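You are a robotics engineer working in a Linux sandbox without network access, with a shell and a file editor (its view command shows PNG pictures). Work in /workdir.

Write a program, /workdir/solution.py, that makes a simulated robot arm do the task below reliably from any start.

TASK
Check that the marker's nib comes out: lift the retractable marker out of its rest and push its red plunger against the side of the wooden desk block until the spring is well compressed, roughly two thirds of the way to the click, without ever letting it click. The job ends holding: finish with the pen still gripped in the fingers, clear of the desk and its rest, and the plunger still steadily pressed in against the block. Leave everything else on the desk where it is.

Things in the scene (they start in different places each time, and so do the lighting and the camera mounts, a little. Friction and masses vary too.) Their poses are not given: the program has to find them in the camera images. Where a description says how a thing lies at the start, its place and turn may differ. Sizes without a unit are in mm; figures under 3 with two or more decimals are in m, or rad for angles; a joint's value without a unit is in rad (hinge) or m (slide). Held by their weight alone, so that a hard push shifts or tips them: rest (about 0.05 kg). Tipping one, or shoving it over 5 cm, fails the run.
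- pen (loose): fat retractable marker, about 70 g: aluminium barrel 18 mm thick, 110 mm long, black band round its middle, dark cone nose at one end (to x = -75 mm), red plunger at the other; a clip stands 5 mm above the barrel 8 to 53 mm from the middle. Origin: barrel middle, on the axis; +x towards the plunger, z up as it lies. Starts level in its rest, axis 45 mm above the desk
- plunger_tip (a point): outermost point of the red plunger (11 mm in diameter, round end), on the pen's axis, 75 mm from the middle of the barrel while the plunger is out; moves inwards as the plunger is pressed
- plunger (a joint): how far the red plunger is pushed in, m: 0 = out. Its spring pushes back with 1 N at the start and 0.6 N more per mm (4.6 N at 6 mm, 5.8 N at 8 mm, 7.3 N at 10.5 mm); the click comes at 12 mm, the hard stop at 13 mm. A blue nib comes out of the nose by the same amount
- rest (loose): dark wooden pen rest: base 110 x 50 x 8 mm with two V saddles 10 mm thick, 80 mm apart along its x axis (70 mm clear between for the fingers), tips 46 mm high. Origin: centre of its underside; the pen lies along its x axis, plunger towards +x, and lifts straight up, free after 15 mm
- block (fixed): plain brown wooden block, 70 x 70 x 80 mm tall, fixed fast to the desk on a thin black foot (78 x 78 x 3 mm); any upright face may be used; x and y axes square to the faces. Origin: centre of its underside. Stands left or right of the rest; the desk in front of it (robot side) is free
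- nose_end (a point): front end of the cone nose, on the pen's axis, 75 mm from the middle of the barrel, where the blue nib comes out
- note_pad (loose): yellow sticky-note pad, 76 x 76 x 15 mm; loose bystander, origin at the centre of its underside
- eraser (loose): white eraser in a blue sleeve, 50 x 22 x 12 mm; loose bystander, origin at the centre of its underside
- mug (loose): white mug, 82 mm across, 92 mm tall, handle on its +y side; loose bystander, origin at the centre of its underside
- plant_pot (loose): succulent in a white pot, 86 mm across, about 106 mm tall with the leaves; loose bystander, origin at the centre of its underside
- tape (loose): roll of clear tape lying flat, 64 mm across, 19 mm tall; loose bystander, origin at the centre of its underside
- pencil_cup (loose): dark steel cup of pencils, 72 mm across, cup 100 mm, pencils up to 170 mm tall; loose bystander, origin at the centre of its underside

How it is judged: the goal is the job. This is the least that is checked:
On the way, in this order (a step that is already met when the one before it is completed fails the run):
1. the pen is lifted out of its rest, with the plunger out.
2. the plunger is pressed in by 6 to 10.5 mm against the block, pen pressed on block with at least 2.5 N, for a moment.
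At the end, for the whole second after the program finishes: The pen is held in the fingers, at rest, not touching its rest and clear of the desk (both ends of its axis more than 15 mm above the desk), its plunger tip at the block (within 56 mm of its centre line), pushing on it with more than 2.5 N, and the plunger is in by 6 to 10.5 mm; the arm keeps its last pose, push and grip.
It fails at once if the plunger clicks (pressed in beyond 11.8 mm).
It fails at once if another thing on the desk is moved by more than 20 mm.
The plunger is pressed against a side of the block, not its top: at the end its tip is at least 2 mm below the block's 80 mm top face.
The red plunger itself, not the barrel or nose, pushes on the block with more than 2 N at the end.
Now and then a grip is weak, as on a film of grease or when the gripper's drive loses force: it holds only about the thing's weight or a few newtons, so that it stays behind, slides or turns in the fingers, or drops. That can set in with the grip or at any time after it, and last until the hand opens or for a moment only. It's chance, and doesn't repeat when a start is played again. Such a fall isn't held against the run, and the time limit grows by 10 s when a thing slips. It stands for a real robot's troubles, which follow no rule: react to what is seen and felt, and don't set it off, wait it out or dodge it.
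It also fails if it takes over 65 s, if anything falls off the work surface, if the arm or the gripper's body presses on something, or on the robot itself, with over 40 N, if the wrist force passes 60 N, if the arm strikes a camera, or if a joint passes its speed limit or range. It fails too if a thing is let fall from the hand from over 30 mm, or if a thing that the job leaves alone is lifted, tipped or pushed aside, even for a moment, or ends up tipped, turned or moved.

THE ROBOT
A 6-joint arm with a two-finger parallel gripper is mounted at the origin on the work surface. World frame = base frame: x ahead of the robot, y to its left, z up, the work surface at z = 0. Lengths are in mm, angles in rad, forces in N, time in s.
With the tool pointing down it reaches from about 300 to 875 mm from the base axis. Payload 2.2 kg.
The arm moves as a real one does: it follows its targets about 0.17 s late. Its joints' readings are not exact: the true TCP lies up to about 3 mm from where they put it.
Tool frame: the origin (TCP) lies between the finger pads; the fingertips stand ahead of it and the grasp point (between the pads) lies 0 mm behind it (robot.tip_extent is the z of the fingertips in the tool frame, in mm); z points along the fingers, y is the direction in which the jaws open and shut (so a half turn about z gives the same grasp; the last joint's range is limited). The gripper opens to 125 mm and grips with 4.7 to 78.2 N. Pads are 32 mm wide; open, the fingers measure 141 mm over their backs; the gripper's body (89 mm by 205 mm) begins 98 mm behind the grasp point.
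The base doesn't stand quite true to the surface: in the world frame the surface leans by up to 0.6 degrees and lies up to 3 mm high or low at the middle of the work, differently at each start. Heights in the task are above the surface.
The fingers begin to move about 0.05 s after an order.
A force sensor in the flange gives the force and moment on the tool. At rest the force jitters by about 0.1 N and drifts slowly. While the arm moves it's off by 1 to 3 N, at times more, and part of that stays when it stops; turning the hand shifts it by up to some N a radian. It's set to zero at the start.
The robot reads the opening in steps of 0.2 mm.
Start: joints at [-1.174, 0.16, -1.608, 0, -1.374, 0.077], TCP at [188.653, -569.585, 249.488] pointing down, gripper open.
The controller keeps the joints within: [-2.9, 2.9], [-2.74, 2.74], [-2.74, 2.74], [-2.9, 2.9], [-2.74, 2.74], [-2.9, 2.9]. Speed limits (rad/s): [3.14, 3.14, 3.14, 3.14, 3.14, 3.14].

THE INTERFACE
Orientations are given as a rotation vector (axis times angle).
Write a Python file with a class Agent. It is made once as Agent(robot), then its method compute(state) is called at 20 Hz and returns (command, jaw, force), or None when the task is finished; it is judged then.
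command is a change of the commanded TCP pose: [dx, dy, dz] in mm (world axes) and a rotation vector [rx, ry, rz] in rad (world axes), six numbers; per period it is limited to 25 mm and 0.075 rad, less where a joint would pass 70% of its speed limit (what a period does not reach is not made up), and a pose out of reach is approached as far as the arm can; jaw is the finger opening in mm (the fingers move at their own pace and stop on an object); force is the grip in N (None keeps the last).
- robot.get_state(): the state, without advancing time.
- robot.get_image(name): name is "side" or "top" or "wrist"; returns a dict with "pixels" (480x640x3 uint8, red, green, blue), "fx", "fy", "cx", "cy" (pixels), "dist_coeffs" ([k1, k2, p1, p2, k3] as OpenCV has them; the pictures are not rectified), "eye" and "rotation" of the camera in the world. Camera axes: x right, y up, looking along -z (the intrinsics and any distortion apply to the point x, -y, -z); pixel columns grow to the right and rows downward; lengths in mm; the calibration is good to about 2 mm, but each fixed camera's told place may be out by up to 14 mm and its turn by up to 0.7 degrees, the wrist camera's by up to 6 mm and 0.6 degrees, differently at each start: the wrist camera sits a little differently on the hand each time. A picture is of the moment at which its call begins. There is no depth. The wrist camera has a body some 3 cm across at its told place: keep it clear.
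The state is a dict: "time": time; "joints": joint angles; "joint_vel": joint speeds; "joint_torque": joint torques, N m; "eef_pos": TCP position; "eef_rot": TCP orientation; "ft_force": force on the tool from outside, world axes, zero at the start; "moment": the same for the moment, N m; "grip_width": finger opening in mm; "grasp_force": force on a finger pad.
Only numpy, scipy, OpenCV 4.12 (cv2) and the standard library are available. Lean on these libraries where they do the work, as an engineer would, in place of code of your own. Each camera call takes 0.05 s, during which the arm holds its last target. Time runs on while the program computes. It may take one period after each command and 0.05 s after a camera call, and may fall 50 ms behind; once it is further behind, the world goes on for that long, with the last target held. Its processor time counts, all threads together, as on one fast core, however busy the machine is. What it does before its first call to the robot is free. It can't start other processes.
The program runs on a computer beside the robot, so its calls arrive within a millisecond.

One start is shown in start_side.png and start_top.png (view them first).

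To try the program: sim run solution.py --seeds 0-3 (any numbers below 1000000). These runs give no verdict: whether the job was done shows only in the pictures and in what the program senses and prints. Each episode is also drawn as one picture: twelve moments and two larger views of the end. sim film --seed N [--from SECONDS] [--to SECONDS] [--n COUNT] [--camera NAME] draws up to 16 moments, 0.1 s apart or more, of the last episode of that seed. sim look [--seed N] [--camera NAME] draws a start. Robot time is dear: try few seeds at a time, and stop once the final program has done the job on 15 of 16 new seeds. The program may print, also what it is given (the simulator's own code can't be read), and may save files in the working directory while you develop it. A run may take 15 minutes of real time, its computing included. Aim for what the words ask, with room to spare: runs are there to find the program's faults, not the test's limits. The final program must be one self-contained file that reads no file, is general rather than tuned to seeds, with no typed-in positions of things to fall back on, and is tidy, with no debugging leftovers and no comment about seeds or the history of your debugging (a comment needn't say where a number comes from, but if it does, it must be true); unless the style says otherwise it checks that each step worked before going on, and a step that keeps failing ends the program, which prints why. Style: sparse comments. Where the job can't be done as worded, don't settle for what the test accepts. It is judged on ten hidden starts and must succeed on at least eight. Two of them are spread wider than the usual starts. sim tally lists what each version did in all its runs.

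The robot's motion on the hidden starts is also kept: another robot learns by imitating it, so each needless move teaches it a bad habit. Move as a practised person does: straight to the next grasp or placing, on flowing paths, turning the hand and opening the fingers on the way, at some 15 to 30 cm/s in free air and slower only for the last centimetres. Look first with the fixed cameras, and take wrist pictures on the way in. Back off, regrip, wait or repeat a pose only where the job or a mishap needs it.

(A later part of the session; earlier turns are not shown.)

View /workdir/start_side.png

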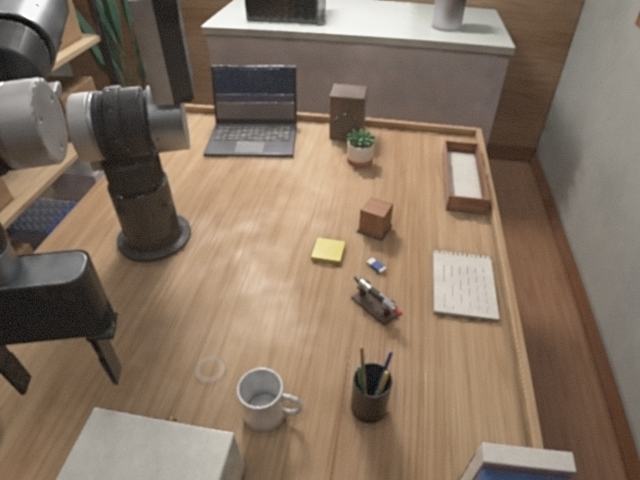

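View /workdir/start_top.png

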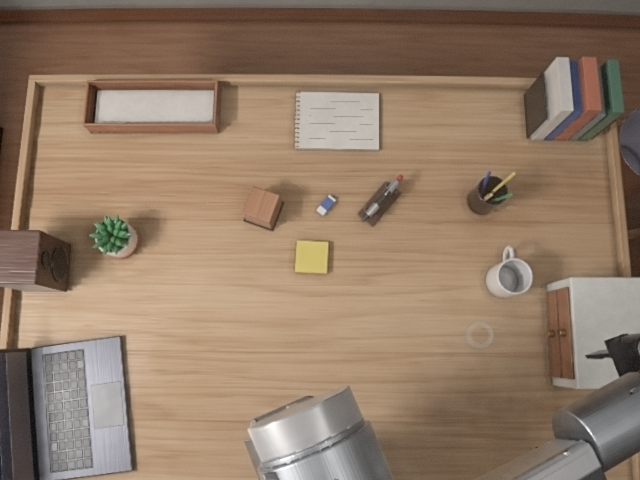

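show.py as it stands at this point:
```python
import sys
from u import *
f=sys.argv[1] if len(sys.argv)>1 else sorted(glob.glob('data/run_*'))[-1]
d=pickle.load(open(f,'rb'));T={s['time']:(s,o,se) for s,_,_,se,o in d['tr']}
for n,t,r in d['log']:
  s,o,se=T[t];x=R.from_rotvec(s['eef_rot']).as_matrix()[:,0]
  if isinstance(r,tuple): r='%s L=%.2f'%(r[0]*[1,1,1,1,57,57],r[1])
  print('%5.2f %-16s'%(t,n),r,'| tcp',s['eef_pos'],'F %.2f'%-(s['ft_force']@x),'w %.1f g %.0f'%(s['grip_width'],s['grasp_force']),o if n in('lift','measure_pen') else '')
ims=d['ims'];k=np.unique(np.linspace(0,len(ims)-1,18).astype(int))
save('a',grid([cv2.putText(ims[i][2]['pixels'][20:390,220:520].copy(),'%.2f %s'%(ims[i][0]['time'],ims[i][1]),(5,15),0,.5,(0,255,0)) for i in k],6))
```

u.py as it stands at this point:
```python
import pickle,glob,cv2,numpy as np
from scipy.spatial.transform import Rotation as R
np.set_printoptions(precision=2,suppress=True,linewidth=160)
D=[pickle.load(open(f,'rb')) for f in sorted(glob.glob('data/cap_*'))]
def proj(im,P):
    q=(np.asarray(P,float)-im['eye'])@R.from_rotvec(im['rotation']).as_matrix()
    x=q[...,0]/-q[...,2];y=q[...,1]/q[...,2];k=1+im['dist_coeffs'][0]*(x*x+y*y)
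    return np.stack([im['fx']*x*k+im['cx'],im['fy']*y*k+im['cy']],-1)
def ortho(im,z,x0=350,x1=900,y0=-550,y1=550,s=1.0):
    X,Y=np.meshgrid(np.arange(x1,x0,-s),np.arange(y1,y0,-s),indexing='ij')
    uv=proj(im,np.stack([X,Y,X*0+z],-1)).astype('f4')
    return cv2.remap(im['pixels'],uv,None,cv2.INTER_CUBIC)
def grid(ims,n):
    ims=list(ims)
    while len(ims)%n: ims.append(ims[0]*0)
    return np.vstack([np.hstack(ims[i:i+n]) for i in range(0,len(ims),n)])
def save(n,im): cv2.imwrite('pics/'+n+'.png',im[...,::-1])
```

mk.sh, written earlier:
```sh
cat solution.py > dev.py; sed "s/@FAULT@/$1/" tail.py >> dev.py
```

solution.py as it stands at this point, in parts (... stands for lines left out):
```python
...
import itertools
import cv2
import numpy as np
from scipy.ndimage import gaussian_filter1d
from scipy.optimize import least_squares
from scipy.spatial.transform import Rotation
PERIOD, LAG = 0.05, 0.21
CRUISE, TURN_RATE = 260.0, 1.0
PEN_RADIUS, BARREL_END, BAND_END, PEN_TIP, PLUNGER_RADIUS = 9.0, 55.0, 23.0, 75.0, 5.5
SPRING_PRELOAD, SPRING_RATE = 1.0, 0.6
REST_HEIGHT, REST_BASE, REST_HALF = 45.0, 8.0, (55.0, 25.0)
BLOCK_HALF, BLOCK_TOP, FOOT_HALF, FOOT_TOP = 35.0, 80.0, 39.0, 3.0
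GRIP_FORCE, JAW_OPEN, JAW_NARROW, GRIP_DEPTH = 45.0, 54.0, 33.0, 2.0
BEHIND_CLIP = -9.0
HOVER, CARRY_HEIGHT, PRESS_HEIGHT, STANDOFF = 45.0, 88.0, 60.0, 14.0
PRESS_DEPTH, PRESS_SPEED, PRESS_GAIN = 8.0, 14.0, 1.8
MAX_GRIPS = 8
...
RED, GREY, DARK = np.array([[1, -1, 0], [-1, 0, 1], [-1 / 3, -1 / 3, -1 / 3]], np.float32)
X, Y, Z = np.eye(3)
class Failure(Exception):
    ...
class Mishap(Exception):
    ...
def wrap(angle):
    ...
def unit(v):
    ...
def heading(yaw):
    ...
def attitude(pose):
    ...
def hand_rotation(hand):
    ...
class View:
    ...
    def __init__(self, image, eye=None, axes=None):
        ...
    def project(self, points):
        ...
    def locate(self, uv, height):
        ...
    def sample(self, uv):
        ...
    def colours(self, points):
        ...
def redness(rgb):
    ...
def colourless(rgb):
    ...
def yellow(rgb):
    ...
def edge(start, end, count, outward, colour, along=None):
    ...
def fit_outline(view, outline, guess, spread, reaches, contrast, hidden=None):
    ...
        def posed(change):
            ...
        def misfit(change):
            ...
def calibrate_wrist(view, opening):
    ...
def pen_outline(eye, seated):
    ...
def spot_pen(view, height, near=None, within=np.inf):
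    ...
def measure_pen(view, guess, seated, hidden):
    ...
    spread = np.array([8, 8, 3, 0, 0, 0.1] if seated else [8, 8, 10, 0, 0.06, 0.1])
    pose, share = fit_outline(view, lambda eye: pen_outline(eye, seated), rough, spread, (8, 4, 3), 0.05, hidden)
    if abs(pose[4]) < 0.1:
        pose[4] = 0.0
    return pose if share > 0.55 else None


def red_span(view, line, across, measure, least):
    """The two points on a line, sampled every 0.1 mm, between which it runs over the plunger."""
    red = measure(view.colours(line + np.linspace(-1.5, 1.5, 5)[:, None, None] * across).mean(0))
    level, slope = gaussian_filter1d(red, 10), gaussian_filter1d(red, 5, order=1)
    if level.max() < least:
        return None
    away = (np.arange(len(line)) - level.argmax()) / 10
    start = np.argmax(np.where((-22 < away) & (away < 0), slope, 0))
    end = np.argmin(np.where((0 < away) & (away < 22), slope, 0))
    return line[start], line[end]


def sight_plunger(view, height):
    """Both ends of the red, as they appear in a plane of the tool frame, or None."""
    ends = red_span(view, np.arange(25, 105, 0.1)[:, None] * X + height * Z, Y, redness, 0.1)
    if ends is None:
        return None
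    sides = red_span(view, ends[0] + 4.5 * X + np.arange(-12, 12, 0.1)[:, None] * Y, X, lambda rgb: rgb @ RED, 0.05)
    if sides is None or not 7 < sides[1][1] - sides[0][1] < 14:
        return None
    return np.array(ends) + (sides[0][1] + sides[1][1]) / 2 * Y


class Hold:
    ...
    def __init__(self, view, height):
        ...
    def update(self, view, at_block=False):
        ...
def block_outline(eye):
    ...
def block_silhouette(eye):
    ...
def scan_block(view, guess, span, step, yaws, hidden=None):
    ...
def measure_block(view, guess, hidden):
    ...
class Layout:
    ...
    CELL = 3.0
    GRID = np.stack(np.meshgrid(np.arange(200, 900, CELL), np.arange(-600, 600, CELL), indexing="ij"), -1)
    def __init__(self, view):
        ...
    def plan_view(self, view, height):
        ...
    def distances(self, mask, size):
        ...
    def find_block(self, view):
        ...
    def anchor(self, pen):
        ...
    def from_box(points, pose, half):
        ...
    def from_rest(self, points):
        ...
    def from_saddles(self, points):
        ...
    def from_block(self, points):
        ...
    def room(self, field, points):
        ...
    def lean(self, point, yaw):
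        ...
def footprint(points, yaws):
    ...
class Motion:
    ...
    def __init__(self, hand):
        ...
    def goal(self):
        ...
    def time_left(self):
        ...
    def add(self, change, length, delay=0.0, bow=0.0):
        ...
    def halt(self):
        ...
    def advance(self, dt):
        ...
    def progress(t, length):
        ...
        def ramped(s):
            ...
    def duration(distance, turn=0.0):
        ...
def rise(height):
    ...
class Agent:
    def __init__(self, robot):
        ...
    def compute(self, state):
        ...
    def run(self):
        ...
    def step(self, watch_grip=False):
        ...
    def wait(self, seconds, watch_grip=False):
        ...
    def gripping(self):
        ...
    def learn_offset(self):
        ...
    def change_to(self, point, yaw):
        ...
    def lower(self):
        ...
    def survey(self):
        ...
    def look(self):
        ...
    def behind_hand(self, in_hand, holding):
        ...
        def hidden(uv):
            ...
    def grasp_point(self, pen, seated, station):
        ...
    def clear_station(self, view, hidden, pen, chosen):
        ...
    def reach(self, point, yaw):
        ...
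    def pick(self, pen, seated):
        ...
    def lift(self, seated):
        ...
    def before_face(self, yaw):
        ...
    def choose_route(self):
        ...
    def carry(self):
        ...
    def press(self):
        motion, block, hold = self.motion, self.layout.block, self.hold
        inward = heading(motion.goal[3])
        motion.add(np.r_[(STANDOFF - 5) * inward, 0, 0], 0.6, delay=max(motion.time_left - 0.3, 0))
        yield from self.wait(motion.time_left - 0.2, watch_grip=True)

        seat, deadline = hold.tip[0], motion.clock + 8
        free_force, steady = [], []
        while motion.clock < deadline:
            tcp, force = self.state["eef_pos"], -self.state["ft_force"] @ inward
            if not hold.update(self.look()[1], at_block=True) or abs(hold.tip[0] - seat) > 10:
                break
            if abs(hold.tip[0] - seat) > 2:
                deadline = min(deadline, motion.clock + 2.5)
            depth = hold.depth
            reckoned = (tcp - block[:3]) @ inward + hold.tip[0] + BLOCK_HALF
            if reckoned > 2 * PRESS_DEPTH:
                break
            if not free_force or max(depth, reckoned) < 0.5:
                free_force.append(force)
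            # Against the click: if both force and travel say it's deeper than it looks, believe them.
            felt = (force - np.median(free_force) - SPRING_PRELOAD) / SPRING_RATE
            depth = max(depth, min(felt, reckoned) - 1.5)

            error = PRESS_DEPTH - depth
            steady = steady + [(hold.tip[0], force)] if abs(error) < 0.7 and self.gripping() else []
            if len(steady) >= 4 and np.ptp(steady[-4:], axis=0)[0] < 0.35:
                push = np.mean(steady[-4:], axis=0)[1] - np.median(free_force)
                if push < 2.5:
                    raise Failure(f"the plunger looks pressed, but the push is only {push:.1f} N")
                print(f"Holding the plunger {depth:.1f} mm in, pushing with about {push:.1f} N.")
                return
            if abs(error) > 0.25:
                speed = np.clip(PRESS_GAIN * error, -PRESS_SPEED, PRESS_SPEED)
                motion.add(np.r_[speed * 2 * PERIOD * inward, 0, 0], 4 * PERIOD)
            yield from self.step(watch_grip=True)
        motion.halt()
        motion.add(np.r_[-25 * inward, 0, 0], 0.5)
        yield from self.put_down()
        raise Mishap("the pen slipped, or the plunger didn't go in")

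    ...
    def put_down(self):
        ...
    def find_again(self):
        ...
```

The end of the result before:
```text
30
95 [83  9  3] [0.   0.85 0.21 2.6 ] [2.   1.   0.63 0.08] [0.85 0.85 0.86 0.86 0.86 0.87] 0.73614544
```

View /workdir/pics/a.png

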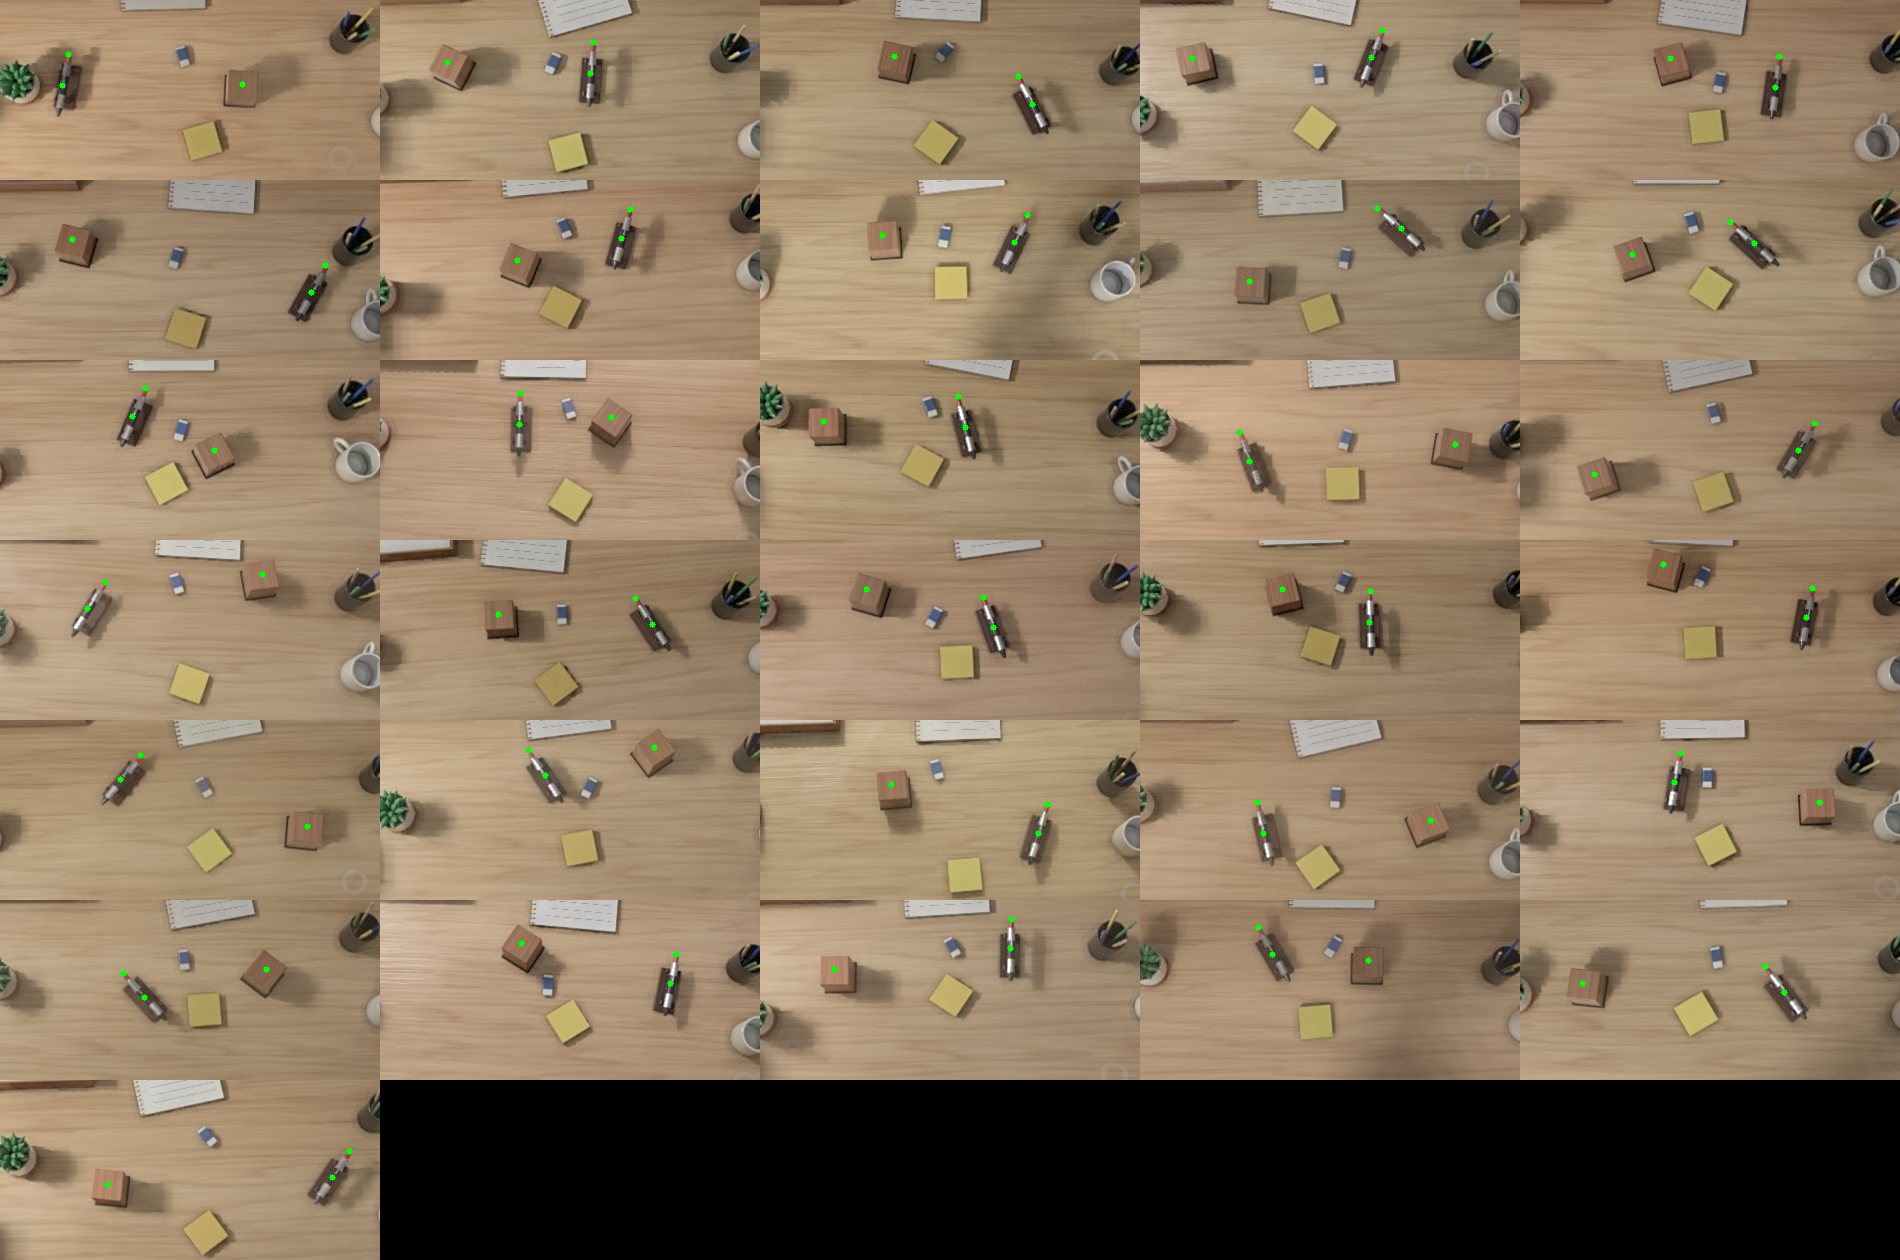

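```bash
cd /workdir; sim run solution.py --seeds 1007,2000-2007 | grep -v "printed:\|drawn"
```

```text
seed 1007: ran (12.52 s, 0.07 s of it while the program computed)
  peaks (forces smoothed over 0.04 s; joint_speed as a share of its limit): {'wrist_N': 6.07, 'joint_speed': 0.21}
    Holding the plunger 8.2 mm in, pushing with about 5.4 N.
seed 2000: ran (11.47 s, 0.07 s of it while the program computed)
  peaks (forces smoothed over 0.04 s; joint_speed as a share of its limit): {'wrist_N': 5.79, 'joint_speed': 0.2}
    Holding the plunger 8.4 mm in, pushing with about 5.8 N.
seed 2001: ran (10.48 s, 0.08 s of it while the program computed)
  peaks (forces smoothed over 0.04 s; joint_speed as a share of its limit): {'wrist_N': 5.83, 'joint_speed': 0.28}
    Holding the plunger 8.2 mm in, pushing with about 5.8 N.
seed 2002: stopped at 65.00 s: out of time (65.0 s, 0.08 s of it while the program computed)
  peaks (forces smoothed over 0.04 s; joint_speed as a share of its limit): {'wrist_N': 3.7, 'joint_speed': 0.2}
    11.1 s: the pen slipped, or the plunger didn't go in; gripping again.
    19.3 s: the pen slipped, or the plunger didn't go in; gripping again.
    26.8 s: the pen slipped, or the plunger didn't go in; gripping again.
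    34.4 s: the pen slipped, or the plunger didn't go in; gripping again.
    41.9 s: the pen slipped, or the plunger didn't go in; gripping again.
    49.4 s: the pen slipped, or the plunger didn't go in; gripping again.
    56.9 s: the pen slipped, or the plunger didn't go in; gripping again.
    64.7 s: the pen slipped, or the plunger didn't go in; gripping again.
seed 2003: ran (10.78 s, 0.08 s of it while the program computed)
  peaks (forces smoothed over 0.04 s; joint_speed as a share of its limit): {'wrist_N': 5.83, 'joint_speed': 0.2}
    Holding the plunger 8.1 mm in, pushing with about 5.6 N.
seed 2004: ran (10.37 s, 0.07 s of it while the program computed)
  peaks (forces smoothed over 0.04 s; joint_speed as a share of its limit): {'wrist_N': 6.15, 'joint_speed': 0.25}
    Holding the plunger 7.9 mm in, pushing with about 5.6 N.
seed 2005: ran (9.88 s, 0.08 s of it while the program computed)
  peaks (forces smoothed over 0.04 s; joint_speed as a share of its limit): {'wrist_N': 5.62, 'joint_speed': 0.21}
    Holding the plunger 8.2 mm in, pushing with about 5.7 N.
seed 2006: ran (10.07 s, 0.07 s of it while the program computed)
  peaks (forces smoothed over 0.04 s; joint_speed as a share of its limit): {'wrist_N': 5.85, 'joint_speed': 0.18}
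    Holding the plunger 7.9 mm in, pushing with about 5.9 N.
seed 2007: ran (10.59 s, 0.09 s of it while the program computed)
  peaks (forces smoothed over 0.04 s; joint_speed as a share of its limit): {'wrist_N': 5.99, 'joint_speed': 0.2}
    Holding the plunger 8.1 mm in, pushing with about 6.4 N.
9 run
```

```bash
cd /workdir; echo 'if FAULT == "once": MAX_GRIPS = 1' >> tail.py; sh mk.sh once; sim run dev.py --seeds 2002; python3 show.py | cut -c1-140; python3 -c "
from u import *
import solution as S
d=pickle.load(open(sorted(glob.glob('data/run_*'))[-1],'rb'));m=[m for m in d['ims'] if m[1]=='press'][-5:]
save('a',grid([cv2.resize(k[2]['pixels'][110:230,330:420],None,fx=4,fy=4,interpolation=cv2.INTER_CUBIC) for k in m],5))
for k in m[-2:]:
  v=S.View(k[2],*d['mount']);print(v.desk);print(S.redness(v.colours((np.arange(48,100,1.)[:,None]*S.X-2*S.Z)[None]))[0])
"
```

View /workdir/pics/a.png

```text
seed 2002: ran (13.52 s, 0.07 s of it while the program computed)
  peaks (forces smoothed over 0.04 s; joint_speed as a share of its limit): {'wrist_N': 3.4, 'joint_speed': 0.2}
  printed:
    11.2 s: the pen slipped, or the plunger didn't go in; gripping again.
    Stopped: no sound grip on the pen in 1 tries.
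    data/run_1799225623347189422.pkl
seed 2002 drawn, picture: /workdir/pics/film_138_2002.png
1 run
 0.00 pick             [ 187.52 -564.6   243.84] | tcp [ 187.52 -564.6   243.84] F -0.00 w 125.0 g 0 
 4.03 measure_pen      [552.34 183.23  43.8    0.     0.    -0.13] | tcp [555.03 189.39 168.47] F -1.12 w 54.1 g 0 [ 0.21 -3.79  5.34]
 4.28 measure_pen      [552.39 183.29  43.76   0.     0.    -0.13] | tcp [563.21 198.63 132.95] F -1.19 w 54.1 g 0 [ 0.28 -4.06  5.73]
 4.53 measure_pen      [552.51 183.38  43.92   0.     0.    -0.12] | tcp [556.07 186.62  97.71] F -1.87 w 54.1 g 0 [ 0.49 -3.93  6.15]
 5.53 lift             [553.55 182.31  41.8 ] | tcp [553.55 182.31  41.8 ] F -0.97 w 17.3 g 45 [ 0.49 -3.93  6.15]
 6.03 held             True tip [73.86  0.   -1.4 ] h -1.8 d -0.25 mid 0.20 | tcp [552.4  181.89  62.93] F -1.35 w 17.3 g 45 
 6.03 carry            [552.4  181.89  62.93] | tcp [552.4  181.89  62.93] F -1.35 w 17.3 g 45 
 7.62 held             True tip [74.13  0.   -2.28] h -1.8 d 0.04 mid 0.20 | tcp [500.69 -94.35  86.92] F 0.79 w 17.3 g 45 
 7.62 measure_block    [ 649.79 -189.81   -1.08    0.      0.      0.09] | tcp [500.69 -94.35  86.92] F 0.79 w 17.3 g 45 
 7.92 held             True tip [74.13  0.   -2.28] h -1.8 d 0.04 mid 0.20 | tcp [ 512.87 -161.7    79.53] F -1.46 w 17.3 g 45 
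 7.92 measure_block    [ 649.4  -189.63   -1.08    0.      0.      0.09] | tcp [ 512.87 -161.7    79.53] F -1.46 w 17.3 g 45 
 7.92 press            [ 512.87 -161.7    79.53] | tcp [ 512.87 -161.7    79.53] F -1.46 w 17.3 g 45 
 8.43 held             True tip [74.1   0.   -1.84] h -1.8 d -0.10 mid 0.20 | tcp [ 529.95 -200.62   56.45] F -0.98 w 17.3 g 45 
 8.53 held             True tip [74.1   0.   -1.84] h -1.8 d -0.70 mid 0.20 | tcp [ 533.1  -201.8    56.67] F -0.47 w 17.3 g 45 
 8.62 held             True tip [74.1   0.   -1.84] h -1.8 d -1.30 mid 0.20 | tcp [ 535.44 -201.61   56.48] F -0.32 w 17.3 g 45 
 8.72 held             True tip [74.1   0.   -1.84] h -1.8 d -1.60 mid 0.20 | tcp [ 537.72 -201.38   56.33] F -0.58 w 17.3 g 45 
 8.82 held             True tip [74.    0.   -1.84] h -1.8 d -0.40 mid 0.20 | tcp [ 539.15 -201.01   56.25] F -0.30 w 17.3 g 45 
 8.93 held             True tip [74.    0.   -1.84] h -1.8 d -0.00 mid 0.20 | tcp [ 540.37 -200.71   56.14] F -0.24 w 17.3 g 45 
 9.03 held             True tip [74.04  0.   -2.28] h -1.8 d 0.14 mid 0.20 | tcp [ 541.33 -200.53   56.12] F 0.98 w 17.3 g 45 
 9.12 held             True tip [90.52  0.   -4.84] h -1.8 d 17.45 mid 0.20 | tcp [ 542.21 -200.33   55.88] F 1.28 w 17.3 g 45 
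 9.12 put_down         [ 542.21 -200.33   55.88] | tcp [ 542.21 -200.33   55.88] F 1.28 w 17.3 g 45 
11.22 find_again       [ 500.71 -204.23   13.54] | tcp [ 500.71 -204.23   13.54] F -1.03 w 17.8 g 10 
12.18 measure_pen      None | tcp [ 501.52 -204.46   64.8 ] F -0.57 w 51.9 g 0 [ 0.49 -3.93  6.15]
12.18 measure_pen      [ 500.24 -204.18    9.58    0.      0.      0.09] | tcp [ 501.52 -204.46   64.8 ] F -0.57 w 51.9 g 0 [ 0.49 -3.93  6.
[184. 155. 129.]
[-0.06 -0.06 -0.05 -0.05 -0.05 -0.02  0.15  0.19  0.21  0.21  0.21  0.2   0.21  0.2   0.2   0.2   0.2   0.2   0.2   0.21  0.23  0.22  0.22  0.32  0.43  0.4
  0.32  0.11  0.09  0.06  0.05  0.05  0.05  0.05  0.05  0.05  0.05  0.05  0.05  0.05  0.05  0.05  0.05  0.05  0.05  0.05  0.05  0.05  0.05  0.05  0.05  0.05]
[184. 155. 129.]
[-0.06 -0.06 -0.06 -0.05 -0.05 -0.02  0.14  0.19  0.21  0.21  0.21  0.2   0.2   0.2   0.2   0.2   0.2   0.2   0.21  0.22  0.23  0.22  0.29  0.43  0.45  0.4
  0.13  0.08  0.06  0.05  0.05  0.05  0.05  0.05  0.05  0.05  0.05  0.05  0.05  0.05  0.05  0.05  0.05  0.05  0.05  0.05  0.05  0.05  0.05  0.04  0.05  0.05]
```

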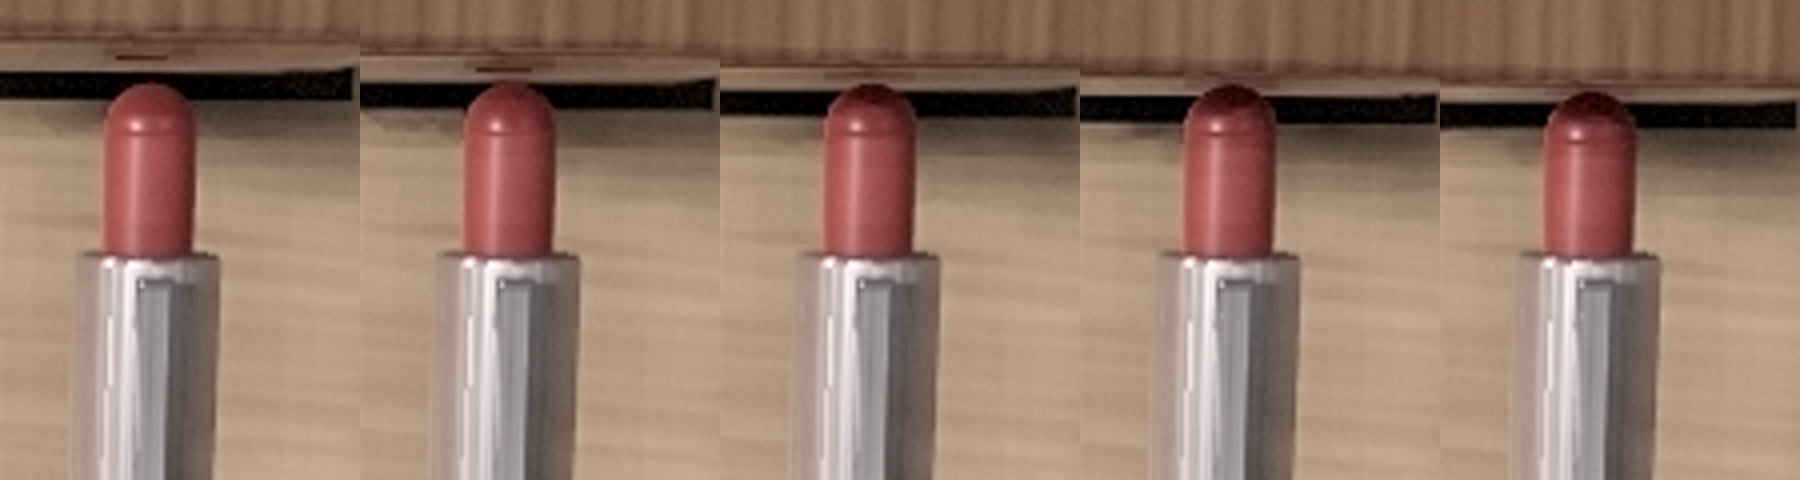

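```bash
cd /workdir; cp solution.py old.py; python3 - <<'E'
s=open('solution.py').read()
def rep(a,b):
    global s
    assert s.count(a)==1,a
    s=s.replace(a,b)
def between(a,b,new):
    global s
    i=s.index(a);j=s.index(b,i);s=s[:i]+new+s[j:]
between("    away = (np.arange(len(line))","\n\ndef sight_plunger",'''    # Shade makes steps within the red; capping it leaves only the outer ones.
    outer = gaussian_filter1d(np.minimum(red, 0.55 * level.max()), 5, order=1)
    away = (np.arange(len(line)) - level.argmax()) / 10
    ends = []
    for sign in (1, -1):
        rough = np.argmax(np.where((0 < -sign * away) & (-sign * away < 23), sign * outer, 0))
        ends.append(line[np.argmax(np.where(np.abs(away - away[rough]) < 1, sign * slope, 0))])
    return ends
''')
rep("        free_force, steady = [], []\n","        free_force, steady, doubted = [], [], False\n")
rep('''            if not hold.update(self.look()[1], at_block=True) or abs(hold.tip[0] - seat) > 10:
                break
''','''            if not hold.update(self.look()[1], at_block=True) or abs(hold.tip[0] - seat) > 10:
                if doubted:
                    break
                steady, doubted = [], True
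                yield from self.step(watch_grip=True)
                continue
            doubted = False
''')
open('solution.py','w').write(s)
E
cat > t9.py <<'E'
from u import *
import solution as S, old as O
n=0
for fn in sorted(glob.glob('data/run_*')):
  d=pickle.load(open(fn,'rb'));df=[]
  for st,ph,im,eye,ax in d['ims']:
    if ph in('press','carry','lift'):
      v=S.View(im,*d['mount']);a=S.sight_plunger(v,0);b=O.sight_plunger(v,0);n+=1
      if a is None or b is None or abs(a-b).max()>.15: print(fn[-12:],round(st['time'],2),ph,round(st['grip_width'],1),None if a is None else a[:,:2].ravel(),None if b is None else b[:,:2].ravel())
print(n)
E
python3 t9.py; sh mk.sh none; sim run dev.py --seeds 2002; python3 show.py | grep held | cut -c1-130
```

```text
59172043.pkl 6.51 carry 17.3 [50.3   0.75 72.5   0.75] [50.3   0.75 71.3   0.75]
59172043.pkl 7.06 press 17.3 [50.3   0.55 71.4   0.55] [50.3  0.8 71.4  0.8]
25372909.pkl 6.88 press 17.3 [54.8   0.05 75.6   0.05] [54.8   0.25 75.6   0.25]
25372909.pkl 6.97 press 17.3 [54.8   0.05 76.8   0.05] [54.8   0.25 75.    0.25]
25372909.pkl 7.08 press 17.3 [54.8 -0.  77.7 -0. ] [54.8  0.2 77.7  0.2]
25372909.pkl 7.17 press 17.3 [54.8   0.05 76.5   0.05] [54.8   0.25 76.5   0.25]
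25372909.pkl 7.28 press 17.3 [54.8   0.05 75.4   0.05] [54.8  0.3 75.4  0.3]
25372909.pkl 7.38 press 17.3 [54.8   0.05 74.5   0.05] [54.8   0.25 74.5   0.25]
25372909.pkl 7.47 press 17.3 [54.8   0.05 73.2   0.05] [54.8   0.25 73.2   0.25]
25372909.pkl 7.58 press 17.3 [54.8   0.05 72.1   0.05] [54.8   0.25 72.1   0.25]
55234810.pkl 5.85 lift 17.3 [54.   0.5 74.7  0.5] [54.   0.8 74.7  0.8]
55234810.pkl 8.3 press 17.3 [53.8   0.85 76.2   0.85] [53.8   0.85 74.4   0.85]
79583437.pkl 9.95 press 17.3 [53.7  0.3 74.4  0.3] [53.7  0.3 73.8  0.3]
91409012.pkl 4.05 lift 17.3 [54.4   0.25 75.1   0.25] [54.4  0.5 75.1  0.5]
91409012.pkl 4.5 lift 17.3 [54.4 -0.3 75.2 -0.3] [54.4  0.4 75.2  0.4]
97026450.pkl 12.75 press 17.3 [64.2  -0.65 84.4  -0.65] [64.2  -0.65 83.9  -0.65]
06089467.pkl 5.04 lift 17.6 [53.9   0.05 74.4   0.05] [53.9  0.3 74.4  0.3]
06089467.pkl 8.64 lift 17.3 [53.9 -0.  74.5 -0. ] [53.9   0.25 74.5   0.25]
80396066.pkl 4.65 lift 17.3 [54.5  -0.15 75.2  -0.15] [54.5   0.05 75.2   0.05]
80396066.pkl 5.1 lift 17.3 [54.4  -0.15 75.2  -0.15] [54.4  0.1 75.2  0.1]
80396066.pkl 10.4 lift 17.3 [64.9  -0.95 91.9  -0.95] [64.9  -0.95 85.3  -0.95]
80396066.pkl 13.35 press 17.3 [65.  -0.7 86.  -0.7] [65.  -0.7 83.8 -0.7]
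17691496.pkl 4.11 lift 17.3 [54.5   0.35 75.3   0.35] [54.5   0.55 75.3   0.55]
17691496.pkl 4.56 lift 17.3 [54.5 -0.3 75.3 -0.3] [54.5  0.4 75.3  0.4]
17691496.pkl 21.51 lift 17.3 [25.9  -1.05 33.3  -1.05] [26.1 -1.1 33.3 -1.1]
17691496.pkl 31.41 press 17.3 [63.9  -0.65 86.1  -0.65] [63.9  -0.65 84.   -0.65]
17691496.pkl 31.51 press 17.3 [63.9  -0.65 84.2  -0.65] [63.9  -0.65 84.   -0.65]
17691496.pkl 31.61 press 17.3 [63.9  -0.65 83.4  -0.65] [63.9  -0.65 83.2  -0.65]
99128585.pkl 4.05 lift 17.3 [54.4   0.25 75.1   0.25] [54.4  0.5 75.1  0.5]
99128585.pkl 4.5 lift 17.3 [54.4 -0.3 75.2 -0.3] [54.4  0.4 75.2  0.4]
99128585.pkl 19.4 press 17.3 [63.8  -0.65 85.9  -0.65] [63.8  -0.65 83.9  -0.65]
94196627.pkl 11.79 lift 17.1 None None
94196627.pkl 20.09 carry 17.3 [63.6  -0.55 83.4  -0.55] [63.6  -0.25 83.4  -0.25]
94196627.pkl 21.09 press 17.3 [63.6 -0.4 85.5 -0.4] [63.6 -0.4 83.1 -0.4]
30092252.pkl 7.87 press 17.3 [54.1   0.25 75.4   0.25] [54.1   0.25 74.9   0.25]
30279574.pkl 6.87 press 17.3 [53.6  0.5 75.8  0.5] [53.6  0.5 74.2  0.5]
30279574.pkl 7.17 press 17.3 [53.6  0.5 75.   0.5] [53.6  0.5 74.1  0.5]
30279574.pkl 7.47 press 17.3 [53.6  0.6 71.7  0.6] [53.6  0.6 69.8  0.6]
30279574.pkl 7.77 press 17.3 [53.8  0.6 66.7  0.6] [53.8  0.6 66.4  0.6]
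68128232.pkl 4.24 lift 17.3 [55.5  -0.15 76.3  -0.15] [55.5   0.05 76.3   0.05]
68128232.pkl 7.29 press 17.3 [55.3  -0.05 76.5  -0.05] [55.3  -0.05 75.9  -0.05]
68128232.pkl 7.39 press 17.3 [55.3  -0.05 76.2  -0.05] [55.3  -0.05 76.   -0.05]
68128232.pkl 7.49 press 17.3 [55.3 -0.1 76.4 -0.1] [55.3 -0.1 75.9 -0.1]
15464108.pkl 4.28 lift 17.3 [54.6  0.1 75.4  0.1] [54.6  0.3 75.4  0.3]
15464108.pkl 6.03 carry 17.3 [55.    0.35 76.6   0.35] [55.    0.45 75.1   0.45]
15464108.pkl 6.92 press 17.3 [55.    0.45 78.8   0.45] [55.   0.5 74.8  0.5]
15464108.pkl 7.03 press 17.3 [55.   0.5 77.6  0.5] [55.   0.5 74.9  0.5]
19036693.pkl 7.39 press 17.3 [54.5  0.1 78.   0.1] [54.5  0.2 74.7  0.2]
15020269.pkl 5.08 lift 17.3 [54.1  0.1 74.9  0.1] [54.1  0.3 74.9  0.3]
36786554.pkl 12.08 press 17.3 [53.5  0.1 74.4  0.1] [53.5  0.1 74.2  0.1]
56494570.pkl 14.12 press 17.3 [64.1 -0.4 85.4 -0.4] [64.1 -0.4 83.1 -0.4]
56494570.pkl 14.62 press 17.3 [64.  -0.3 79.4 -0.3] [64.  -0.3 79.  -0.3]
25669528.pkl 12.97 press 17.3 [63.3 -0.5 84.9 -0.5] [63.3 -0.5 82.9 -0.5]
25669528.pkl 13.38 press 17.3 [63.3 -0.5 84.2 -0.5] [63.3 -0.5 83.2 -0.5]
25669528.pkl 13.47 press 17.3 [63.2 -0.5 83.5 -0.5] [63.2 -0.5 83.  -0.5]
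25669528.pkl 13.57 press 17.3 [63.2 -0.5 82.5 -0.5] [63.2 -0.5 81.9 -0.5]
47189422.pkl 9.12 press 17.3 [53.3   0.45 73.1   0.45] [70.4   0.75 73.1   0.75]
488
seed 2002: ran (11.47 s, 0.07 s of it while the program computed)
  peaks (forces smoothed over 0.04 s; joint_speed as a share of its limit): {'wrist_N': 5.94, 'joint_speed': 0.2}
  printed:
    Holding the plunger 8.2 mm in, pushing with about 5.1 N.
    data/run_1799225652365668173.pkl
seed 2002 drawn, picture: /workdir/pics/film_139_2002.png
1 run
 6.03 held             True tip [73.82  0.   -0.96] h -1.8 d -0.29 mid 0.10 | tcp [552.4  181.89  62.93] F -1.35 w 17.3 g 45 
 7.62 held             True tip [74.21  0.   -3.15] h -1.8 d 0.13 mid 0.10 | tcp [500.72 -94.37  86.92] F 0.79 w 17.3 g 45 
 7.92 held             True tip [74.21  0.   -3.15] h -1.8 d 0.13 mid 0.10 | tcp [ 512.95 -161.75   79.28] F -1.49 w 17.3 g 45 
 8.43 held             True tip [74.17  0.   -2.71] h -1.8 d -0.01 mid 0.10 | tcp [ 529.88 -200.55   55.61] F -0.98 w 17.3 g 45 
 8.53 held             True tip [74.17  0.   -2.71] h -1.8 d -0.51 mid 0.10 | tcp [ 533.01 -201.73   55.82] F -0.46 w 17.3 g 45 
 8.62 held             True tip [74.17  0.   -2.71] h -1.8 d -1.21 mid 0.10 | tcp [ 535.36 -201.53   55.61] F -0.32 w 17.3 g 45 
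 8.72 held             True tip [74.08  0.   -2.71] h -1.8 d -1.60 mid 0.10 | tcp [ 537.63 -201.3    55.46] F -0.58 w 17.3 g 45 
 8.82 held             True tip [74.08  0.   -2.71] h -1.8 d -0.51 mid 0.10 | tcp [ 539.05 -200.93   55.38] F -0.29 w 17.3 g 45 
 8.93 held             True tip [74.08  0.   -2.71] h -1.8 d 0.09 mid 0.10 | tcp [ 540.27 -200.63   55.27] F -0.24 w 17.3 g 45 
 9.03 held             True tip [74.12  0.   -3.15] h -1.8 d 0.04 mid 0.10 | tcp [ 541.29 -200.45   55.26] F 0.99 w 17.3 g 45 
 9.12 held             True tip [74.12  0.   -3.15] h -1.8 d 0.83 mid 0.10 | tcp [ 542.12 -200.25   55.01] F 1.24 w 17.3 g 45 
 9.22 held             True tip [74.12  0.   -3.15] h -1.8 d 2.12 mid 0.10 | tcp [ 543.35 -200.14   54.99] F 2.02 w 17.3 g 45 
 9.32 held             True tip [74.12  0.   -3.15] h -1.8 d 3.39 mid 0.10 | tcp [ 544.58 -200.03   54.97] F 2.51 w 17.3 g 45 
 9.43 held             True tip [74.12  0.   -3.15] h -1.8 d 4.37 mid 0.10 | tcp [ 545.77 -199.93   54.94] F 3.12 w 17.3 g 45 
 9.53 held             True tip [74.12  0.   -3.15] h -1.8 d 5.44 mid 0.10 | tcp [ 546.83 -199.84   54.92] F 3.79 w 17.3 g 45 
 9.62 held             True tip [74.12  0.   -3.15] h -1.8 d 6.41 mid 0.10 | tcp [ 547.76 -199.77   54.92] F 4.61 w 17.3 g 45 
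 9.72 held             True tip [74.02  0.   -3.15] h -1.8 d 7.12 mid 0.10 | tcp [ 548.5  -199.71   54.92] F 4.67 w 17.3 g 45 
 9.82 held             True tip [74.02  0.   -3.15] h -1.8 d 7.39 mid 0.10 | tcp [ 548.86 -199.66   54.92] F 4.61 w 17.3 g 45 
 9.93 held             True tip [74.12  0.   -3.15] h -1.8 d 7.66 mid 0.10 | tcp [ 549.13 -199.64   54.91] F 4.81 w 17.3 g 45 
10.03 held             True tip [74.12  0.   -3.15] h -1.8 d 7.93 mid 0.10 | tcp [ 549.28 -199.62   54.9 ] F 4.89 w 17.3 g 45 
10.12 held             True tip [74.12  0.   -3.15] h -1.8 d 8.19 mid 0.10 | tcp [ 549.38 -199.61   54.9 ] F 4.99 w 17.3 g 45
```

```bash
cd /workdir; python3 - <<'E'
s=open('solution.py').read()
def between(a,b,new):
    global s
    i=s.index(a);j=s.index(b,i);s=s[:i]+new+s[j:]
between("def red_span","    if sides is None or",'''def red_span(view, line, across, measure, least, outside=(np.inf, np.inf)):
    """The two points on a line, sampled every 0.1 mm, between which it runs over the plunger.

    Shade makes steps within the red, so an edge counts only if what lies just beyond it is below `outside`.
    """
    red = measure(view.colours(line + np.linspace(-1.5, 1.5, 5)[:, None, None] * across).mean(0))
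    level, slope = gaussian_filter1d(red, 10), gaussian_filter1d(red, 5, order=1)
    if level.max() < least:
        return None
    away = (np.arange(len(line)) - level.argmax()) / 10
    start = np.argmax(np.where((-23 < away) & (away < 0) & (np.roll(level, 25) < outside[0]), slope, 0))
    end = np.argmin(np.where((0 < away) & (away < 23) & (np.roll(level, -25) < outside[1]), slope, 0))
    return line[start], line[end]


def sight_plunger(view, height):
    """Both ends of the red, as they appear in a plane of the tool frame, or None."""
    ends = red_span(view, np.arange(25, 105, 0.1)[:, None] * X + height * Z, Y, redness, 0.1, (0.06, 0.18))
    if ends is None:
        return None
    sides = red_span(view, ends[0] + 4.5 * X + np.arange(-12, 12, 0.1)[:, None] * Y, X, lambda rgb: rgb @ RED, 0.05)
''')
open('solution.py','w').write(s)
E
python3 t9.py; python3 -m pyflakes solution.py 2>&1 | head; awk 'length>120' solution.py
```

```text
94196627.pkl 11.79 lift 17.1 None None
47189422.pkl 9.12 press 17.3 [53.3   0.45 73.1   0.45] [70.4   0.75 73.1   0.75]
65668173.pkl 9.12 press 17.3 [53.3   0.45 73.3   0.45] [70.5 -0.4 73.3 -0.4]
65668173.pkl 9.22 press 17.3 [53.3   0.45 71.9   0.45] None
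65668173.pkl 10.03 press 17.3 [53.3  0.5 65.6  0.5] [62.8  0.8 65.6  0.8]
65668173.pkl 10.12 press 17.3 [53.3  0.5 65.3  0.5] [62.7  1.  65.3  1. ]
510
```

```bash
cd /workdir; sim run solution.py --seeds 3000-3007 | grep -v "printed:\|drawn"
```

```text
seed 3000: ran (11.85 s, 0.1 s of it while the program computed)
  peaks (forces smoothed over 0.04 s; joint_speed as a share of its limit): {'wrist_N': 6.08, 'joint_speed': 0.2}
    Holding the plunger 8.2 mm in, pushing with about 6.3 N.
seed 3001: ran (11.03 s, 0.08 s of it while the program computed)
  peaks (forces smoothed over 0.04 s; joint_speed as a share of its limit): {'wrist_N': 5.87, 'joint_speed': 0.21}
    Holding the plunger 8.4 mm in, pushing with about 5.7 N.
seed 3002: ran (10.33 s, 0.08 s of it while the program computed)
  peaks (forces smoothed over 0.04 s; joint_speed as a share of its limit): {'wrist_N': 5.78, 'joint_speed': 0.2}
    Holding the plunger 8.3 mm in, pushing with about 5.8 N.
seed 3003: ran (10.04 s, 0.09 s of it while the program computed)
  peaks (forces smoothed over 0.04 s; joint_speed as a share of its limit): {'wrist_N': 6.08, 'joint_speed': 0.25}
    Holding the plunger 7.9 mm in, pushing with about 6.2 N.
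seed 3004: ran (10.37 s, 0.07 s of it while the program computed)
  peaks (forces smoothed over 0.04 s; joint_speed as a share of its limit): {'wrist_N': 6.12, 'joint_speed': 0.2}
    Holding the plunger 8.3 mm in, pushing with about 5.7 N.
seed 3005: ran (16.72 s, 0.28 s of it while the program computed)
  peaks (forces smoothed over 0.04 s; joint_speed as a share of its limit): {'wrist_N': 5.99, 'joint_speed': 0.23}
    6.5 s: the pen left the fingers; gripping again.
    8.8 s: the pen left the fingers; gripping again.
    Holding the plunger 7.8 mm in, pushing with about 5.6 N.
seed 3006: ran (10.99 s, 0.09 s of it while the program computed)
  peaks (forces smoothed over 0.04 s; joint_speed as a share of its limit): {'wrist_N': 5.89, 'joint_speed': 0.24}
    Holding the plunger 8.3 mm in, pushing with about 5.7 N.
seed 3007: ran (12.19 s, 0.09 s of it while the program computed)
  peaks (forces smoothed over 0.04 s; joint_speed as a share of its limit): {'wrist_N': 6.12, 'joint_speed': 0.22}
    Holding the plunger 8.2 mm in, pushing with about 6.0 N.
8 run
```

```bash
cd /workdir; sim run solution.py --seeds 3008-3015 | grep -v "printed:\|drawn"; python3 -c "
import cv2,glob,numpy as np
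from u import grid
F=[cv2.imread(glob.glob('pics/film_*_%d.png'%s)[0]) for s in range(3000,3016)]
cv2.imwrite('pics/a.png',grid([np.hstack([f[675:975,250:430],cv2.resize(f[720:1020,680:1160],(300,300))]) for f in F],4))"; sim tally solution.py | tail -25
```

View /workdir/pics/a.png

```text
seed 3008: ran (9.98 s, 0.08 s of it while the program computed)
  peaks (forces smoothed over 0.04 s; joint_speed as a share of its limit): {'wrist_N': 5.92, 'joint_speed': 0.22}
    Holding the plunger 8.0 mm in, pushing with about 5.6 N.
seed 3009: ran (10.18 s, 0.08 s of it while the program computed)
  peaks (forces smoothed over 0.04 s; joint_speed as a share of its limit): {'wrist_N': 5.62, 'joint_speed': 0.28}
    Holding the plunger 8.2 mm in, pushing with about 5.6 N.
seed 3010: ran (12.05 s, 0.1 s of it while the program computed)
  peaks (forces smoothed over 0.04 s; joint_speed as a share of its limit): {'wrist_N': 6.08, 'joint_speed': 0.2}
    Holding the plunger 7.9 mm in, pushing with about 6.2 N.
seed 3011: ran (10.23 s, 0.08 s of it while the program computed)
  peaks (forces smoothed over 0.04 s; joint_speed as a share of its limit): {'wrist_N': 6.12, 'joint_speed': 0.16}
    Holding the plunger 8.0 mm in, pushing with about 6.2 N.
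seed 3012: ran (11.83 s, 0.08 s of it while the program computed)
  peaks (forces smoothed over 0.04 s; joint_speed as a share of its limit): {'wrist_N': 6.13, 'joint_speed': 0.21}
    Holding the plunger 8.1 mm in, pushing with about 5.8 N.
seed 3013: ran (11.02 s, 0.07 s of it while the program computed)
  peaks (forces smoothed over 0.04 s; joint_speed as a share of its limit): {'wrist_N': 6.19, 'joint_speed': 0.18}
    Holding the plunger 8.1 mm in, pushing with about 6.1 N.
seed 3014: ran (11.09 s, 0.09 s of it while the program computed)
  peaks (forces smoothed over 0.04 s; joint_speed as a share of its limit): {'wrist_N': 6.03, 'joint_speed': 0.19}
    Holding the plunger 8.1 mm in, pushing with about 5.9 N.
seed 3015: ran (10.5 s, 0.1 s of it while the program computed)
  peaks (forces smoothed over 0.04 s; joint_speed as a share of its limit): {'wrist_N': 5.98, 'joint_speed': 0.21}
    Holding the plunger 8.0 mm in, pushing with about 6.0 N.
8 run
versions 1-5: 104 runs
version 6, dev.py: 1 runs, on seeds 4; peak wrist force 6 N, highest fall 28 mm, largest shift of a thing to be left alone 0 mm
version 7, dev.py: 1 runs, on seeds 6; peak wrist force 6 N, highest fall 0 mm, largest shift of a thing to be left alone 0 mm
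version 8, dev.py: 3 runs, on seeds 2,8-9; peak wrist force 25 N, highest fall 52 mm, largest shift of a thing to be left alone 3 mm
version 9, dev.py: 2 runs, on seeds 2,9; peak wrist force 14 N, highest fall 61 mm, largest shift of a thing to be left alone 6 mm
version 10, dev.py: 2 runs, on seeds 11,20; peak wrist force 6 N, highest fall 0 mm, largest shift of a thing to be left alone 0 mm
version 11, dev.py: 4 runs, on seeds 23,111,121,135; peak wrist force 6 N, highest fall 0 mm, largest shift of a thing to be left alone 0 mm
version 12, dev.py: 3 runs, on seeds 12-14; peak wrist force 6 N, highest fall 26 mm, largest shift of a thing to be left alone 3 mm
version 13, solution.py: 8 runs, on seeds 1000-1007; peak wrist force 6 N, highest fall 0 mm, largest shift of a thing to be left alone 0 mm
version 14, solution.py: 9 runs, on seeds 1007,2000-2007; peak wrist force 6 N, highest fall 3 mm, largest shift of a thing to be left alone 0 mm
version 15, dev.py: 1 runs, on seeds 2002; peak wrist force 3 N, highest fall 2 mm, largest shift of a thing to be left alone 0 mm
version 16, dev.py: 1 runs, on seeds 2002; peak wrist force 6 N, highest fall 0 mm, largest shift of a thing to be left alone 0 mm
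version 17, solution.py as it stands: 16 runs, on seeds 3000-3015; peak wrist force 6 N, highest fall 0 mm, largest shift of a thing to be left alone 0 mm
```

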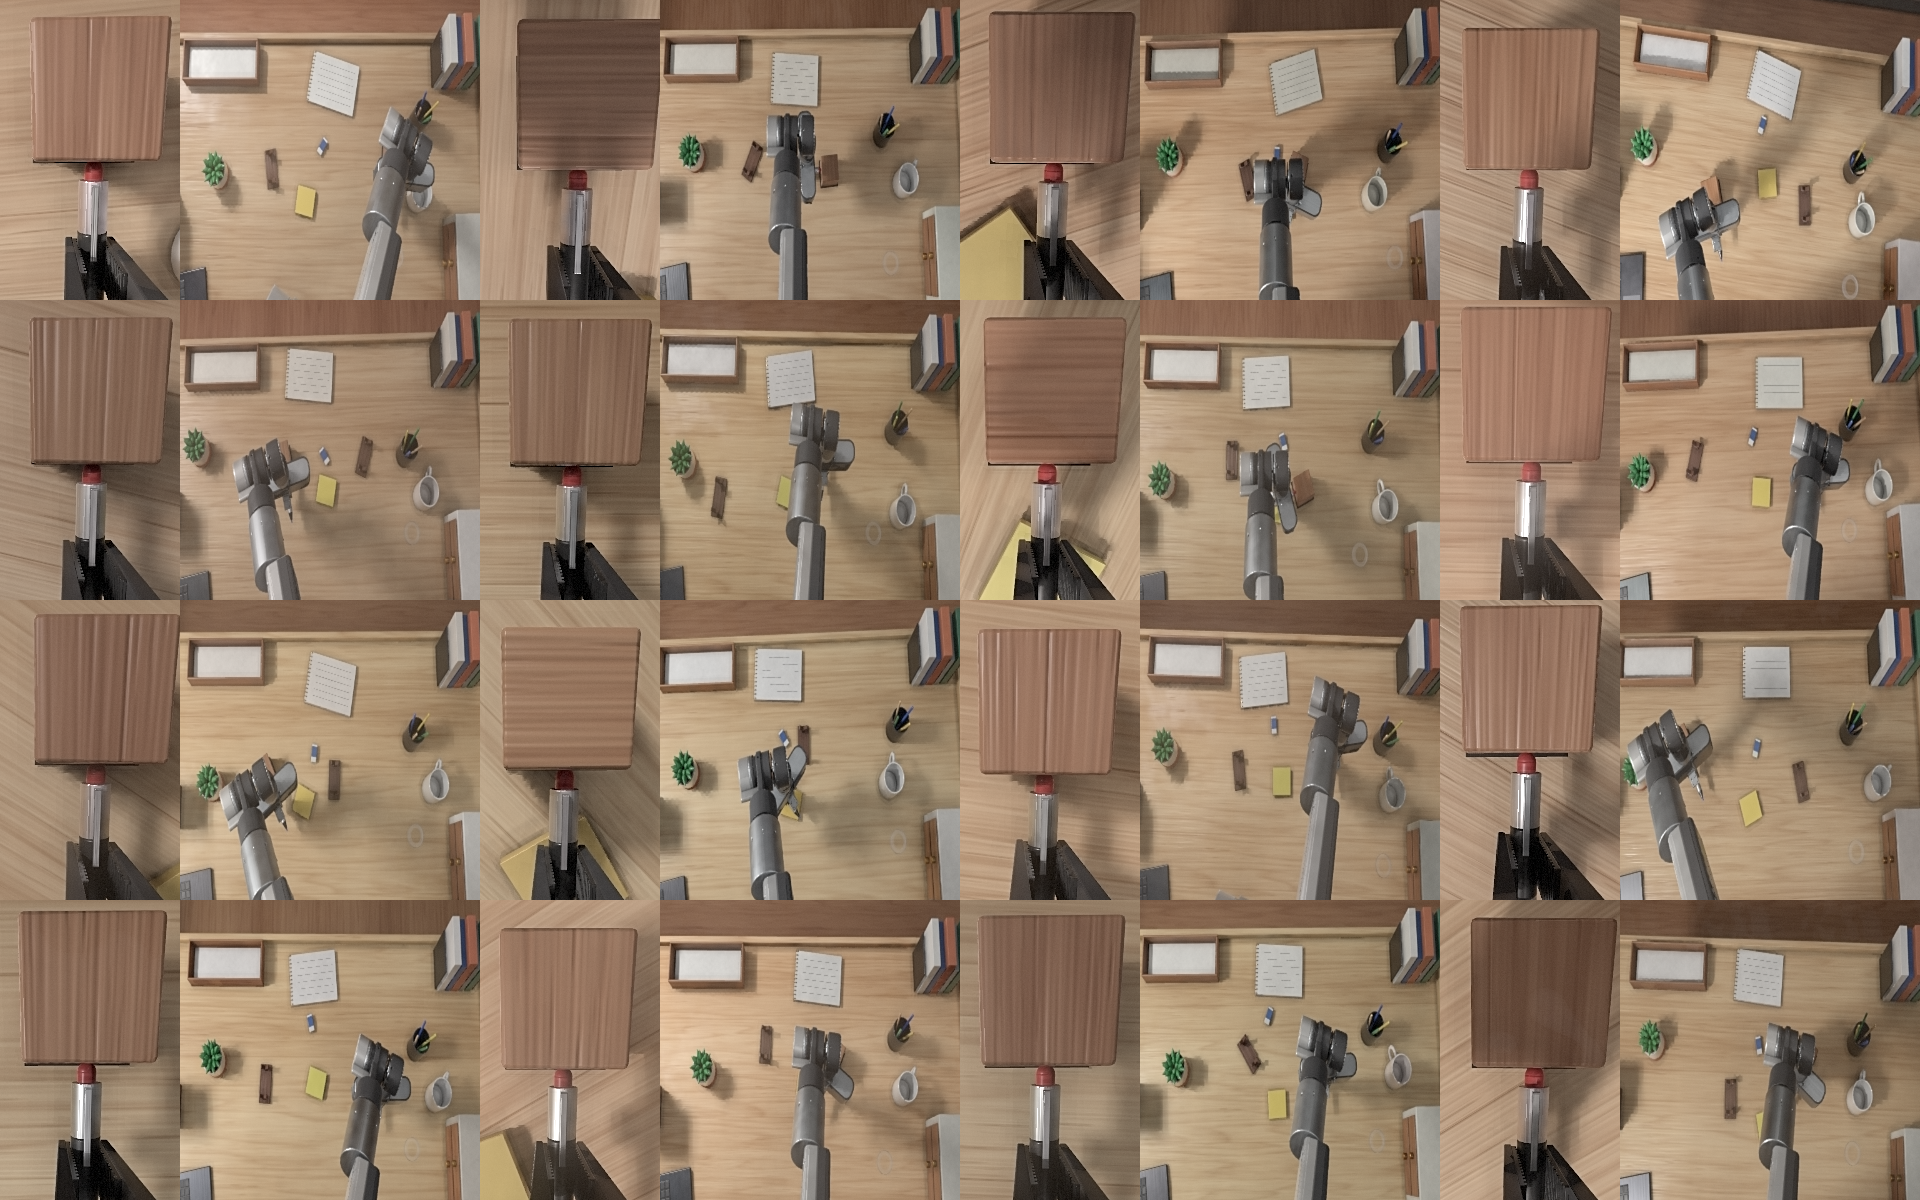

